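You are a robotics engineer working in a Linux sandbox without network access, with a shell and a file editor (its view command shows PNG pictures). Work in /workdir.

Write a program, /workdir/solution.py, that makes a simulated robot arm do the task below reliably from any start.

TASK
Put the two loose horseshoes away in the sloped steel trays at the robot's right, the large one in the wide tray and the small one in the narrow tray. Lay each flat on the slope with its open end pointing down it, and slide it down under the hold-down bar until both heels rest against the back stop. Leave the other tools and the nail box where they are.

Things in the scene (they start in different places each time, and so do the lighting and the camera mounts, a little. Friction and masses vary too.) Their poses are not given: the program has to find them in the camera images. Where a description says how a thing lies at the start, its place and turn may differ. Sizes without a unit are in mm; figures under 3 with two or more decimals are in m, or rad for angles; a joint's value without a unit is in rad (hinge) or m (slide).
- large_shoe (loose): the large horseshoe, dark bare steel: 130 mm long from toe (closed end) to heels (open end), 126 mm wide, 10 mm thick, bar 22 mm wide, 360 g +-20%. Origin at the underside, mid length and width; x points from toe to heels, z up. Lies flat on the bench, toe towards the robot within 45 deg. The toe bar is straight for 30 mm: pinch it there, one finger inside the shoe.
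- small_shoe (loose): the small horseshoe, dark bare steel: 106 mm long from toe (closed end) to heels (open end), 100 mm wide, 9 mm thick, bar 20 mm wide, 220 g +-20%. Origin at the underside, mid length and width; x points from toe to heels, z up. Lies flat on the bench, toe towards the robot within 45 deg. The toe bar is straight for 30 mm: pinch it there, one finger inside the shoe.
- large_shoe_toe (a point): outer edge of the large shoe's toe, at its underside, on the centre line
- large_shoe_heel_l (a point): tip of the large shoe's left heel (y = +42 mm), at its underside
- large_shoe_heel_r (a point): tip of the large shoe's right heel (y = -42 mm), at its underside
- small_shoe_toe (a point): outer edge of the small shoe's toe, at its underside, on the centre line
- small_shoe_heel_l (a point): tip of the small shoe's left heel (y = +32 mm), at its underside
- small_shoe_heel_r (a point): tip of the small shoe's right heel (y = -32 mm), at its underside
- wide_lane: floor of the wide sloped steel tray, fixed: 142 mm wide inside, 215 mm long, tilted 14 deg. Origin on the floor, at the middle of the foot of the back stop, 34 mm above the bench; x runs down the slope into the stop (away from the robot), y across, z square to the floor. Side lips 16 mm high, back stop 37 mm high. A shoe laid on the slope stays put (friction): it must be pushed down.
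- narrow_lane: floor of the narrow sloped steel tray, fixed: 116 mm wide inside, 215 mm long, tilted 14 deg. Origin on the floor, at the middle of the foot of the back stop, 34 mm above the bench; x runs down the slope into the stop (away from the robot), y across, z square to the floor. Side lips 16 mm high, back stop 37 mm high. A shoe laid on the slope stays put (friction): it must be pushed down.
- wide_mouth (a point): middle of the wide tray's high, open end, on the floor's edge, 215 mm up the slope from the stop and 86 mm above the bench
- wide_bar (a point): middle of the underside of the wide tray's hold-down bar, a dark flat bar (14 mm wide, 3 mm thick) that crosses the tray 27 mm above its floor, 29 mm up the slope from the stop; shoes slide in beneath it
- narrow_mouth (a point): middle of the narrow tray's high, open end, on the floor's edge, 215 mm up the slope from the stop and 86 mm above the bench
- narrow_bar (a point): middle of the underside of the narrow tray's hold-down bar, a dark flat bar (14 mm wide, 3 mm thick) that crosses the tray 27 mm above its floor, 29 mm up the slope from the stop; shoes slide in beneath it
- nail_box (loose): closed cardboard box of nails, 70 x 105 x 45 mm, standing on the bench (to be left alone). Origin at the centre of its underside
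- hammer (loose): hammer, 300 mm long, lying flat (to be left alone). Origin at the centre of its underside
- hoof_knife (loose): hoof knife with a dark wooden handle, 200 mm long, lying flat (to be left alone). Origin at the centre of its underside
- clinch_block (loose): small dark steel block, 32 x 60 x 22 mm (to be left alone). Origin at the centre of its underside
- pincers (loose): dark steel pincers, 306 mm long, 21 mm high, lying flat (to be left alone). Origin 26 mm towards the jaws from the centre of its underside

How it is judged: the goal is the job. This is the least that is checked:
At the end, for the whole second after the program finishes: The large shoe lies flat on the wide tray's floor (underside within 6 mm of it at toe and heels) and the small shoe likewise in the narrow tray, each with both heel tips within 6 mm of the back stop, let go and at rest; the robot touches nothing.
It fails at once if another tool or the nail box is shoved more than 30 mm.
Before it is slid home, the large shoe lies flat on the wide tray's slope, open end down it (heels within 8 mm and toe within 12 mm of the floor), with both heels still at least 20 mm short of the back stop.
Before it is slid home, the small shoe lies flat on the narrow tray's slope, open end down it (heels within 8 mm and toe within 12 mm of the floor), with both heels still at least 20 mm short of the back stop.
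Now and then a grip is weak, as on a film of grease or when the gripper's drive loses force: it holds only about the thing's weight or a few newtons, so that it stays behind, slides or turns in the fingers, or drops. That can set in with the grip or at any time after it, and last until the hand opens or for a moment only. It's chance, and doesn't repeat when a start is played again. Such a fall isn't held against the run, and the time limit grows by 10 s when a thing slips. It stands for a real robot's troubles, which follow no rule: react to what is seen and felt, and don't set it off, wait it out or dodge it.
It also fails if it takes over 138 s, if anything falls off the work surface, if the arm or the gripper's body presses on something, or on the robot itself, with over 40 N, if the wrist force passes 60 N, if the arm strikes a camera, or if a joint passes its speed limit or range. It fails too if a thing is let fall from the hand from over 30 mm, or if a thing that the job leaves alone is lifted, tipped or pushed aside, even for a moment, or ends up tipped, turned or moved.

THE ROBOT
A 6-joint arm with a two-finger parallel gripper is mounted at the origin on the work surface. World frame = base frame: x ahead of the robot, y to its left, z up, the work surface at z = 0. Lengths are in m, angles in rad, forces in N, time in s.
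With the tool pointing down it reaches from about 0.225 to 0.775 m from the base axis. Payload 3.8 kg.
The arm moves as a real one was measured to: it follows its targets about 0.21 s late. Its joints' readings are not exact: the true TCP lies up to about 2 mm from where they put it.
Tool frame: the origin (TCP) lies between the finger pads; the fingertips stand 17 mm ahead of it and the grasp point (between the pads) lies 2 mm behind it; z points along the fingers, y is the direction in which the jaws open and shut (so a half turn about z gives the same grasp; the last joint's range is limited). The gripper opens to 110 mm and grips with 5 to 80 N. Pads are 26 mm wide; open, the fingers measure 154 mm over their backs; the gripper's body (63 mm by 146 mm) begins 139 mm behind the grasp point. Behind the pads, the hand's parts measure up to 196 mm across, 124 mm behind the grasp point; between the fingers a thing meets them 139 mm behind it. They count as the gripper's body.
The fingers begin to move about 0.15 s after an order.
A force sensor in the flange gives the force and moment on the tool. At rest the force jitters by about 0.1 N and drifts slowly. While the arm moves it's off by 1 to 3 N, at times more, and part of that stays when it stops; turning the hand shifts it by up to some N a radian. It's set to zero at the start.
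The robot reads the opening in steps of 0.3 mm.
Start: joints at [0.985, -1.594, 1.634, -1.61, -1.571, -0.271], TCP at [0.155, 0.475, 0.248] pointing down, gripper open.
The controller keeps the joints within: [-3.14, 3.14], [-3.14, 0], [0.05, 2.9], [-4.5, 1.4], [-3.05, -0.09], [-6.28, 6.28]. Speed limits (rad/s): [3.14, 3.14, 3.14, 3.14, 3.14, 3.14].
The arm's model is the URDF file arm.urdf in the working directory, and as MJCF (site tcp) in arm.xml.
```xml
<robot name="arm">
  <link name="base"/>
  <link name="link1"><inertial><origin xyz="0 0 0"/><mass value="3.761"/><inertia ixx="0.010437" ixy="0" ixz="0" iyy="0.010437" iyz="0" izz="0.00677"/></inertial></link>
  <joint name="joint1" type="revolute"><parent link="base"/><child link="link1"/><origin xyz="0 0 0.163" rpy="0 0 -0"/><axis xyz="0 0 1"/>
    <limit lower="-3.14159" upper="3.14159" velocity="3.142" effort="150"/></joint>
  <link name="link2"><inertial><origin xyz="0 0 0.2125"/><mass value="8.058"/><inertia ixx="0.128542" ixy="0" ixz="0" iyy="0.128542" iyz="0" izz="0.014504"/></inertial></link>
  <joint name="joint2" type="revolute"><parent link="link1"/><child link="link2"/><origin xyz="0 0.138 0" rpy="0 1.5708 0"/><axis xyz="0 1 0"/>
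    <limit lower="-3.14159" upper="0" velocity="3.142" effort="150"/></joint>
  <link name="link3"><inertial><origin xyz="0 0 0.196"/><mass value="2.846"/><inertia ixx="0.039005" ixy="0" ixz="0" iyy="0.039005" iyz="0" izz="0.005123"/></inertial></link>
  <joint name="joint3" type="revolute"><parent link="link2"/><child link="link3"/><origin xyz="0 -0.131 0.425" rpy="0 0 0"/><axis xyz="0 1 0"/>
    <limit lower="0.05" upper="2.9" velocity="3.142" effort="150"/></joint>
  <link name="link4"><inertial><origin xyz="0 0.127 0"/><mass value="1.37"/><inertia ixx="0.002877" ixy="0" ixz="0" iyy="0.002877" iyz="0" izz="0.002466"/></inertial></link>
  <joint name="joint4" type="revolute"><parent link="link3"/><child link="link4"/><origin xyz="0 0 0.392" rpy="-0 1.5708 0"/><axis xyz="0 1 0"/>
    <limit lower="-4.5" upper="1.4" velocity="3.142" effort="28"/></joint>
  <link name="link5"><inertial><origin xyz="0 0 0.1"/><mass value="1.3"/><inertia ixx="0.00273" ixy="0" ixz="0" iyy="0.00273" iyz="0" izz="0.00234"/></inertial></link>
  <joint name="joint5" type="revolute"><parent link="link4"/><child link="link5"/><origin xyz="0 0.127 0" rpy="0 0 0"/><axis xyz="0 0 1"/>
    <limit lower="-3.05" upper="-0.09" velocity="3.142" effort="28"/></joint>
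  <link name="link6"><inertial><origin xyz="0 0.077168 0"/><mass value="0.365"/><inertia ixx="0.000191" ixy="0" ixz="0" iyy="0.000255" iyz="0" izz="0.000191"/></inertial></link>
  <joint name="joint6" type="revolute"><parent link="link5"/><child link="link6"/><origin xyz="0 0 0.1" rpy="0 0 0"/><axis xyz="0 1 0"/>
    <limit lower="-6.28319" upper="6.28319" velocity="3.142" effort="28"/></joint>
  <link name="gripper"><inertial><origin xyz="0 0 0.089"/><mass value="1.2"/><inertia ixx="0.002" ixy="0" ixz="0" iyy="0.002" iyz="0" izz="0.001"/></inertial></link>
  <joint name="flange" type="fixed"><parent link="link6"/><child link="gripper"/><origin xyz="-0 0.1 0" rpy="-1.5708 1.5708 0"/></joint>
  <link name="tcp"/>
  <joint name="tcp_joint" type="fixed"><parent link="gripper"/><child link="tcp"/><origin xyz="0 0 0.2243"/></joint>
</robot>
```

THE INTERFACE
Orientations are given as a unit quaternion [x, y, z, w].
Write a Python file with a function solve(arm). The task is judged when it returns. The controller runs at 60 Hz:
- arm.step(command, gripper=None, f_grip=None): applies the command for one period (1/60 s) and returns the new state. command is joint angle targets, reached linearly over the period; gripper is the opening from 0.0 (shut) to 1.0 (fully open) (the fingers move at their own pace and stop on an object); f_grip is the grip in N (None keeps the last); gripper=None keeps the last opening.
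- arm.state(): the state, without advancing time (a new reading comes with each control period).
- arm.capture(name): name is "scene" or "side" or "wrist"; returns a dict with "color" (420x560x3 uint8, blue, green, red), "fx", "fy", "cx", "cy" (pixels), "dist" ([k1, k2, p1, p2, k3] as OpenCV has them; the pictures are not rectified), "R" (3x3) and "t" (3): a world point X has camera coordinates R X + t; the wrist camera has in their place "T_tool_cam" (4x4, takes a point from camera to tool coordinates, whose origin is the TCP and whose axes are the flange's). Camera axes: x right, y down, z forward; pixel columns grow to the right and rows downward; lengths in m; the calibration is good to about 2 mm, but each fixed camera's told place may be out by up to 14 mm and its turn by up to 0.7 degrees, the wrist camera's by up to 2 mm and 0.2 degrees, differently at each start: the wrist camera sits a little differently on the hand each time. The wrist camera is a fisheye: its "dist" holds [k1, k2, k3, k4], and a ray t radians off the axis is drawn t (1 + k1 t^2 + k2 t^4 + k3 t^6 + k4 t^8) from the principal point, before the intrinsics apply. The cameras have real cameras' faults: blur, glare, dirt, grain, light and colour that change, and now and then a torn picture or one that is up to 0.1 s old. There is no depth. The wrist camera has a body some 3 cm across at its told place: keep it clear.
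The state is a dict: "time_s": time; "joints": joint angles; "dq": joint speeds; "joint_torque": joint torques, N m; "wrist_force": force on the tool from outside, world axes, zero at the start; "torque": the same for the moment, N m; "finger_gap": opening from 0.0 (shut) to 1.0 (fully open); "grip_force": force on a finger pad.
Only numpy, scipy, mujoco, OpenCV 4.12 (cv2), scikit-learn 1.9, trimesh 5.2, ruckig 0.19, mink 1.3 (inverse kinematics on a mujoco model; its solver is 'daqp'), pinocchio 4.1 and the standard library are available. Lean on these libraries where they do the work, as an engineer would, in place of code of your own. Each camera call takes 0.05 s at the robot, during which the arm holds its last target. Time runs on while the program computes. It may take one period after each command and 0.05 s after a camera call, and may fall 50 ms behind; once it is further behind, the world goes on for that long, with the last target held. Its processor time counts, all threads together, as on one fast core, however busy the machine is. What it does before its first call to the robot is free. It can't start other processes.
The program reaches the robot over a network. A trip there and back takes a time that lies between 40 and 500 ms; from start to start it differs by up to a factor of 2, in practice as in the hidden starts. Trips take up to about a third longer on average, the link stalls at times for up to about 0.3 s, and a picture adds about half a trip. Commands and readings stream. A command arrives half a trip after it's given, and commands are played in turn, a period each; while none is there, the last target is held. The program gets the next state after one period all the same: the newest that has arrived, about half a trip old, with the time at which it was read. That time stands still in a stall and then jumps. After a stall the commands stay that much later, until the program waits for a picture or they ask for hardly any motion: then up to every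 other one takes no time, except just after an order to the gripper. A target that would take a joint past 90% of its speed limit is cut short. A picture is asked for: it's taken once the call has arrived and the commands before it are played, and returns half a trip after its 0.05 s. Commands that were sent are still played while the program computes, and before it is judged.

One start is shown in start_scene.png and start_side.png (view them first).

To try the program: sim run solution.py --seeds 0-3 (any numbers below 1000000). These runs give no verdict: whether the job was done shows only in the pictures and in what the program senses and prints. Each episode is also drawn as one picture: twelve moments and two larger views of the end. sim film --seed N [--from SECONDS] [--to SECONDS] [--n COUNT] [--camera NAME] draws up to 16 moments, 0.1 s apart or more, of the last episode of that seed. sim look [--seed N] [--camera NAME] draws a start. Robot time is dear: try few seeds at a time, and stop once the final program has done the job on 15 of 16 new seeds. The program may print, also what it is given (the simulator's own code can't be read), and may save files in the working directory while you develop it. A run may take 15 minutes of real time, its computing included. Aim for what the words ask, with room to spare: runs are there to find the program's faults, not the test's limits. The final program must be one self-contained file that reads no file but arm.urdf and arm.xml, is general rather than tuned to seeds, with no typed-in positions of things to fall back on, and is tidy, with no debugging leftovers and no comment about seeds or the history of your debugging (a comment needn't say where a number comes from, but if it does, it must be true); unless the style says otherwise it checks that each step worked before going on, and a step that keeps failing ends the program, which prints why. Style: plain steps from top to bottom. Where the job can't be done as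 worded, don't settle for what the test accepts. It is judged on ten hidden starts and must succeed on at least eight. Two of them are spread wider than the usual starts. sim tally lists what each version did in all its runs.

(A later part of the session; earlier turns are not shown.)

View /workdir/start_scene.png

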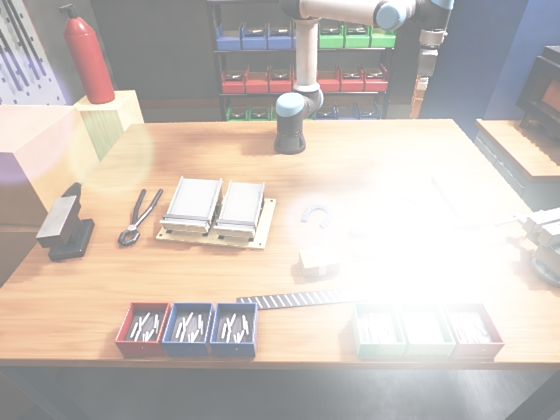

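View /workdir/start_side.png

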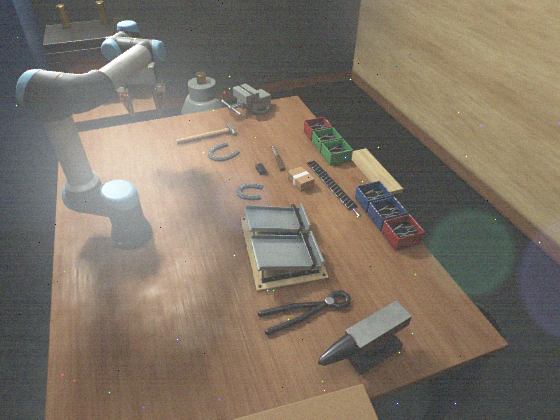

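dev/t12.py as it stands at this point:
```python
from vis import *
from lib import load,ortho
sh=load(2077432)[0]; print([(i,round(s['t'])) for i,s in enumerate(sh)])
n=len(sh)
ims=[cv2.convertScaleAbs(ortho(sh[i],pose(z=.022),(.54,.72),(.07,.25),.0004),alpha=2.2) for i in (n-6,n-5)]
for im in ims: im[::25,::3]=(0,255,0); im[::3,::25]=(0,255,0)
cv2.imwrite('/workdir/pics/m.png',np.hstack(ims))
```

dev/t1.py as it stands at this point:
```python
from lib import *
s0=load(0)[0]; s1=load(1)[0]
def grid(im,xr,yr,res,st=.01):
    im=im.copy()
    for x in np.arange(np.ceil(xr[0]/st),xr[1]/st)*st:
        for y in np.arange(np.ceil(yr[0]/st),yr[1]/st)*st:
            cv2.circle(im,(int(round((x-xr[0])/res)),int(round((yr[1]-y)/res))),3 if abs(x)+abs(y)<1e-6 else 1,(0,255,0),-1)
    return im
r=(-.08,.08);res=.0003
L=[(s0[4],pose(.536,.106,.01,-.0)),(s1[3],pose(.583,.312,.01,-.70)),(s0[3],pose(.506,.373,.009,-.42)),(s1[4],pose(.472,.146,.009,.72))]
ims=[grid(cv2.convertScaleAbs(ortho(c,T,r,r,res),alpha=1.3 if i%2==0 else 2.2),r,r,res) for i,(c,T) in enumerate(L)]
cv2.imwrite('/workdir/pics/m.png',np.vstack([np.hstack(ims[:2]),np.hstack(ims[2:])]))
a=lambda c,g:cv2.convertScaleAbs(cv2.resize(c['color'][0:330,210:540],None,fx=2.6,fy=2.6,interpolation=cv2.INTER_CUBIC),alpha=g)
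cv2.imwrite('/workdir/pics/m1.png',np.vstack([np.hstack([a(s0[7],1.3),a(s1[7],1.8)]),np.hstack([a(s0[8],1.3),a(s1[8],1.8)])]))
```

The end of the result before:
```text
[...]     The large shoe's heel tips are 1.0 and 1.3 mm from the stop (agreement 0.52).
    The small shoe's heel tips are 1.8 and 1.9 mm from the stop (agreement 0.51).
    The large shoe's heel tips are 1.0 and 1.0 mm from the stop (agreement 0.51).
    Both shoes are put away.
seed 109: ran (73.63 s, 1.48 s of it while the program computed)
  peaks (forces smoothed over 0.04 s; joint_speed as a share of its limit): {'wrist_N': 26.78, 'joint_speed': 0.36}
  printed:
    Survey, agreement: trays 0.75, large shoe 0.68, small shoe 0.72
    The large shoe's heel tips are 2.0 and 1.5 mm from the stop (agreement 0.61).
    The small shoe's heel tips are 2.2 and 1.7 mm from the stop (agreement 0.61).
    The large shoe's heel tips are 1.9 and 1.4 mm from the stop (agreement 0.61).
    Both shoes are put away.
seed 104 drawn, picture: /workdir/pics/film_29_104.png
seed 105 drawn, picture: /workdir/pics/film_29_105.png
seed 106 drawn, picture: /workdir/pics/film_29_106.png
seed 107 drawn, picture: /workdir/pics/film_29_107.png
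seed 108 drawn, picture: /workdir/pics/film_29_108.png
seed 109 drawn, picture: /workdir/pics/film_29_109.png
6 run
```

```bash
cd /workdir; sim run solution.py --seeds 110-115; for s in $(seq 100 115); do sim film --seed $s --n 2 --camera scene; done; python -c "
import cv2,glob; print(cv2.imread(sorted(glob.glob('pics/part_*_100.png'))[0]).shape)"
```

```text
seed 110: ran (109.12 s, 1.97 s of it while the program computed)
  peaks (forces smoothed over 0.04 s; joint_speed as a share of its limit): {'wrist_N': 24.69, 'joint_speed': 0.36}
  printed:
    Survey, agreement: trays 0.73, large shoe 0.74, small shoe 0.72
    The large shoe, attempt 1: it slipped out of the fingers.
    The large shoe moved in the fingers.
    The large shoe, attempt 2: it slipped out of the fingers.
    The large shoe's heel tips are 2.1 and 2.1 mm from the stop (agreement 0.59).
    The small shoe's heel tips are 1.9 and 2.5 mm from the stop (agreement 0.52).
    The large shoe's heel tips are 2.0 and 2.2 mm from the stop (agreement 0.57).
    Both shoes are put away.
seed 111: ran (81.31 s, 1.28 s of it while the program computed)
  peaks (forces smoothed over 0.04 s; joint_speed as a share of its limit): {'wrist_N': 33.02, 'joint_speed': 0.43}
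  printed:
    Survey, agreement: trays 0.80, large shoe 0.74, small shoe 0.74
    The large shoe's heel tips are 1.5 and 1.2 mm from the stop (agreement 0.61).
    The small shoe's heel tips are 2.2 and 1.6 mm from the stop (agreement 0.59).
    The large shoe's heel tips are 1.4 and 1.3 mm from the stop (agreement 0.60).
    Both shoes are put away.
seed 112: ran (87.25 s, 1.27 s of it while the program computed)
  peaks (forces smoothed over 0.04 s; joint_speed as a share of its limit): {'wrist_N': 30.22, 'joint_speed': 0.38}
  printed:
    Survey, agreement: trays 0.81, large shoe 0.73, small shoe 0.73
    The large shoe's heel tips are 2.2 and 2.1 mm from the stop (agreement 0.56).
    The small shoe's heel tips are 1.8 and 1.8 mm from the stop (agreement 0.57).
    The large shoe's heel tips are 2.2 and 2.2 mm from the stop (agreement 0.58).
    Both shoes are put away.
seed 113: ran (79.42 s, 1.48 s of it while the program computed)
  peaks (forces smoothed over 0.04 s; joint_speed as a share of its limit): {'wrist_N': 28.81, 'joint_speed': 0.36}
  printed:
    Survey, agreement: trays 0.84, large shoe 0.69, small shoe 0.70
    The large shoe's heel tips are 1.3 and 2.1 mm from the stop (agreement 0.61).
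    The small shoe's heel tips are 2.2 and 2.8 mm from the stop (agreement 0.61).
    The large shoe's heel tips are 1.3 and 2.1 mm from the stop (agreement 0.62).
    Both shoes are put away.
seed 114: ran (83.9 s, 1.4 s of it while the program computed)
  peaks (forces smoothed over 0.04 s; joint_speed as a share of its limit): {'wrist_N': 30.69, 'joint_speed': 0.36}
  printed:
    Survey, agreement: trays 0.74, large shoe 0.71, small shoe 0.71
    The large shoe's heel tips are 1.1 and 1.0 mm from the stop (agreement 0.56).
    The small shoe's heel tips are 1.6 and 1.0 mm from the stop (agreement 0.59).
    The large shoe's heel tips are 1.1 and 1.0 mm from the stop (agreement 0.56).
    Both shoes are put away.
seed 115: ran (79.75 s, 1.37 s of it while the program computed)
  peaks (forces smoothed over 0.04 s; joint_speed as a share of its limit): {'wrist_N': 28.57, 'joint_speed': 0.35}
  printed:
    Survey, agreement: trays 0.78, large shoe 0.73, small shoe 0.71
    The large shoe's heel tips are 1.0 and 2.0 mm from the stop (agreement 0.52).
    The small shoe's heel tips are 1.1 and 1.3 mm from the stop (agreement 0.47).
    The large shoe's heel tips are 0.9 and 2.0 mm from the stop (agreement 0.52).
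    Both shoes are put away.
seed 110 drawn, picture: /workdir/pics/film_35_110.png
seed 111 drawn, picture: /workdir/pics/film_35_111.png
seed 112 drawn, picture: /workdir/pics/film_35_112.png
seed 113 drawn, picture: /workdir/pics/film_35_113.png
seed 114 drawn, picture: /workdir/pics/film_35_114.png
seed 115 drawn, picture: /workdir/pics/film_35_115.png
6 run
picture: /workdir/pics/part_2_100.png
picture: /workdir/pics/part_3_101.png
picture: /workdir/pics/part_4_102.png
picture: /workdir/pics/part_5_103.png
picture: /workdir/pics/part_6_104.png
picture: /workdir/pics/part_7_105.png
picture: /workdir/pics/part_8_106.png
picture: /workdir/pics/part_9_107.png
picture: /workdir/pics/part_10_108.png
picture: /workdir/pics/part_11_109.png
picture: /workdir/pics/part_12_110.png
picture: /workdir/pics/part_13_111.png
picture: /workdir/pics/part_14_112.png
picture: /workdir/pics/part_15_113.png
picture: /workdir/pics/part_16_114.png
picture: /workdir/pics/part_17_115.png
(450, 1200, 3)
```

```bash
cd /workdir; python - <<'EOF'
import cv2,glob,numpy as np
T=[];E=[]
for s in range(100,116):
    im=cv2.imread(glob.glob(f'pics/part_*_{s}.png')[0]); a,b=[cv2.GaussianBlur(cv2.cvtColor(x,cv2.COLOR_BGR2GRAY),(0,0),.7).astype(float) for x in (im[:,:600],im[:,600:])]
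    a,b=a[170:320,90:540],b[170:320,90:540]; b*=np.median(a)/np.median(b)
    t=np.clip(np.dstack([b,b,a])*1.2,0,255).astype(np.uint8); t=cv2.resize(t,None,fx=1.5,fy=1.5); cv2.putText(t,str(s),(5,20),0,.7,(0,255,0),2); T.append(t)
    E.append(cv2.imread(glob.glob(f'pics/film_*_{s}.png')[0])[675:975,150:550])
T+=[T[0]*0]*2
cv2.imwrite('pics/m.png',np.vstack([np.hstack(T[i:i+3]) for i in range(0,18,3)]))
cv2.imwrite('pics/m1.png',np.vstack([np.hstack(E[i:i+4]) for i in range(0,16,4)]))
EOF
sim tally | tail -30; grep -n "seed\|debug" solution.py
```

View /workdir/pics/m.png

View /workdir/pics/m1.png

```text
version 1, dev/survey.py: 2 runs, on seeds 0-1; peak wrist force 2 N, highest fall 0 mm, largest shift of a thing to be left alone 0 mm
version 2, dev/try.py: 1 runs, on seeds 2; peak wrist force 23 N, highest fall 0 mm, largest shift of a thing to be left alone 0 mm
version 3, dev/try.py: 4 runs, on seeds 3-6; peak wrist force 38 N, highest fall 3 mm, largest shift of a thing to be left alone 8 mm
version 4, dev/try.py: 4 runs, on seeds 3,5,7-8; peak wrist force 42 N, highest fall 1 mm, largest shift of a thing to be left alone 3 mm
version 5, dev/drop.py: 3 runs, on seeds 7,9-10; peak wrist force 28 N, highest fall 11 mm, largest shift of a thing to be left alone 0 mm
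version 6, dev/drop.py: 3 runs, on seeds 9,11-12; peak wrist force 29 N, highest fall 60 mm, largest shift of a thing to be left alone 0 mm
version 7, dev/try.py: 2 runs, on seeds 4-5; peak wrist force 27 N, highest fall 0 mm, largest shift of a thing to be left alone 0 mm
version 8, solution.py as it stands: 16 runs, on seeds 100-115; peak wrist force 33 N, highest fall 9 mm, largest shift of a thing to be left alone 0 mm
```

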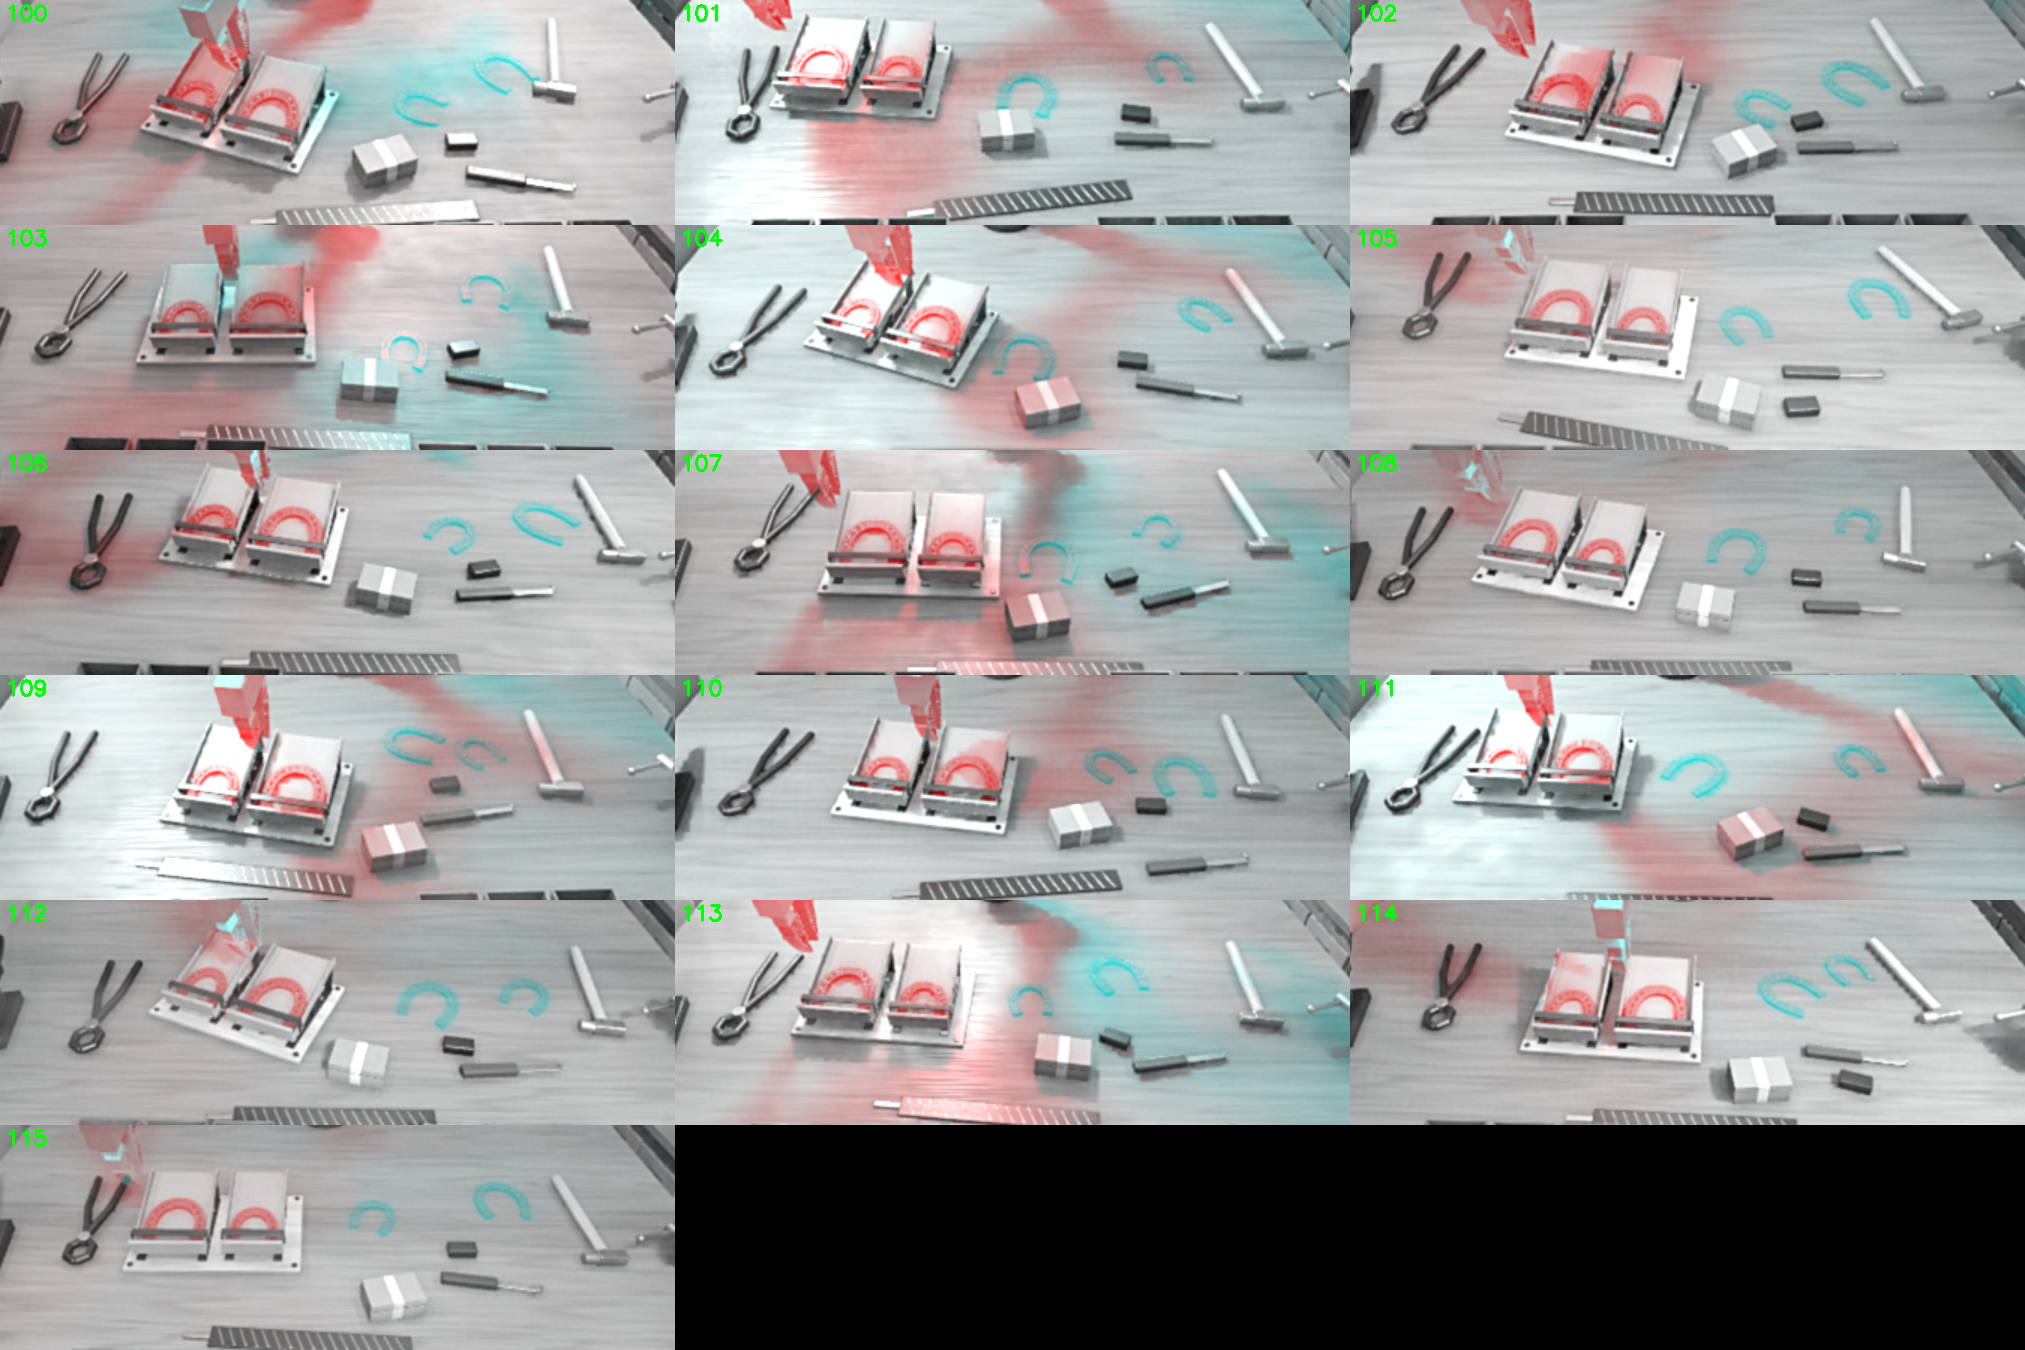

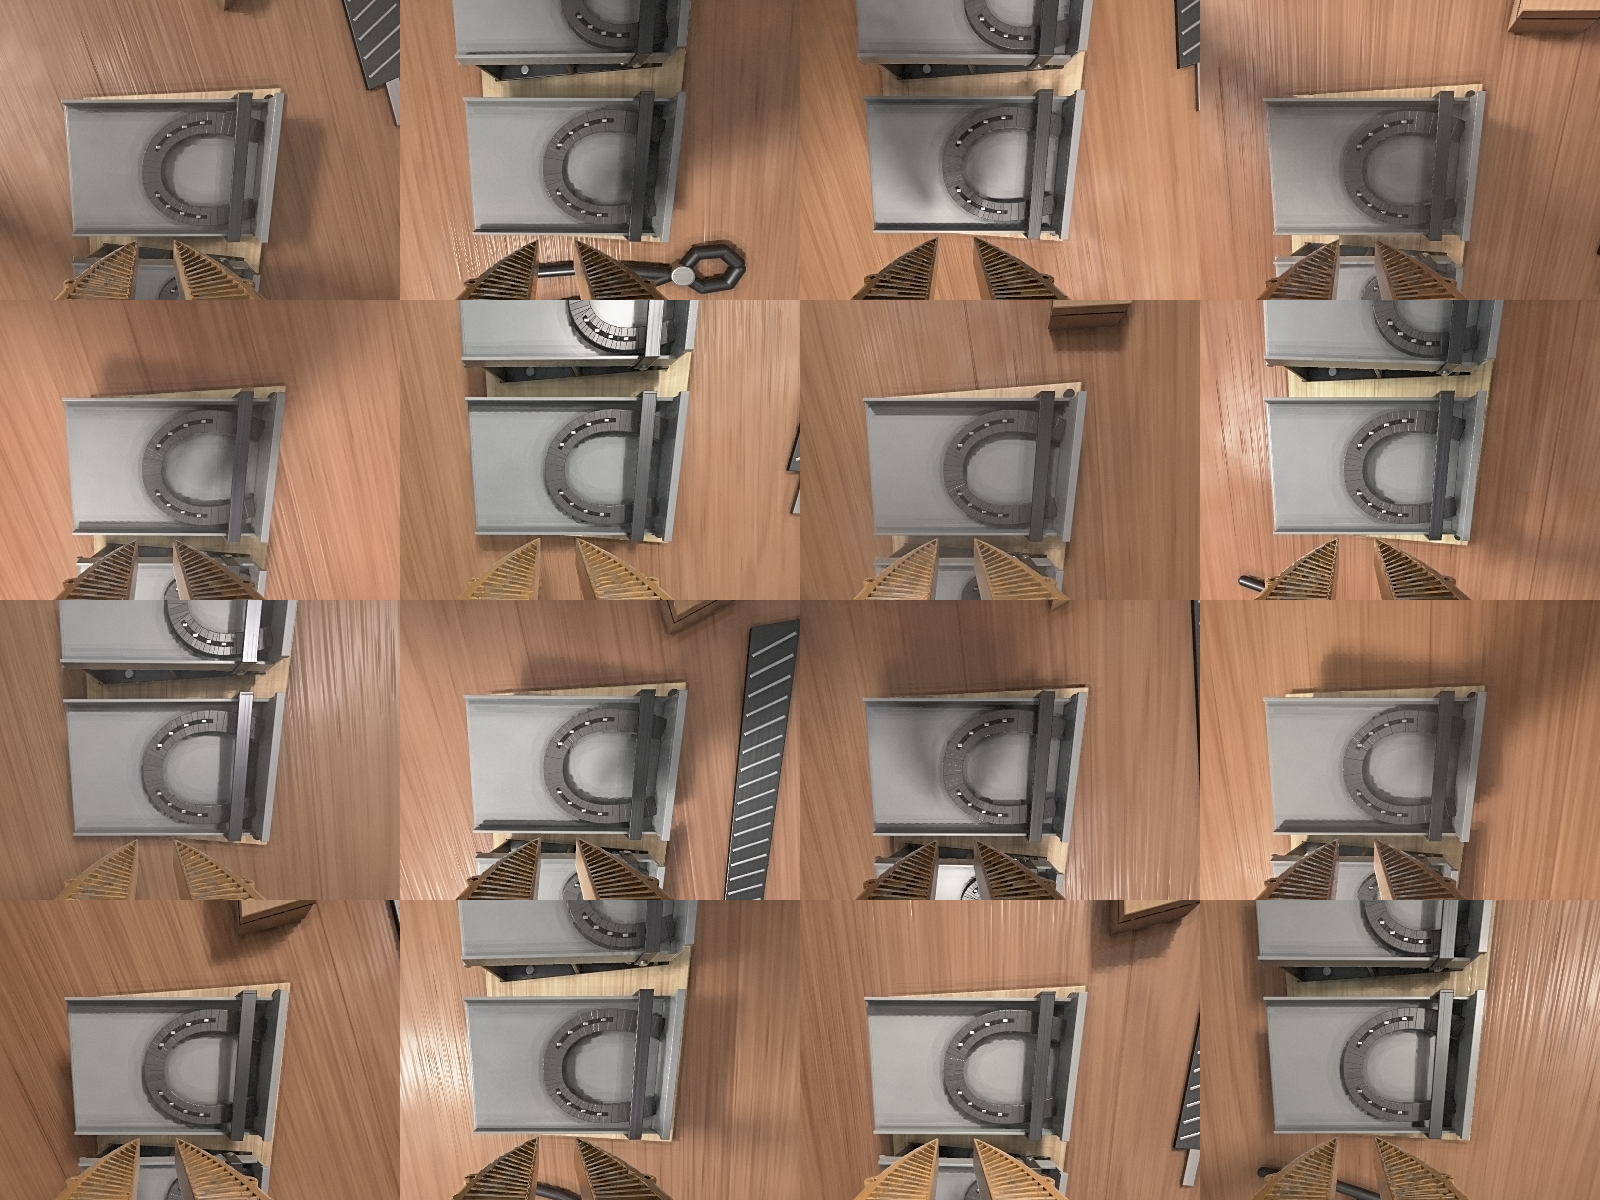

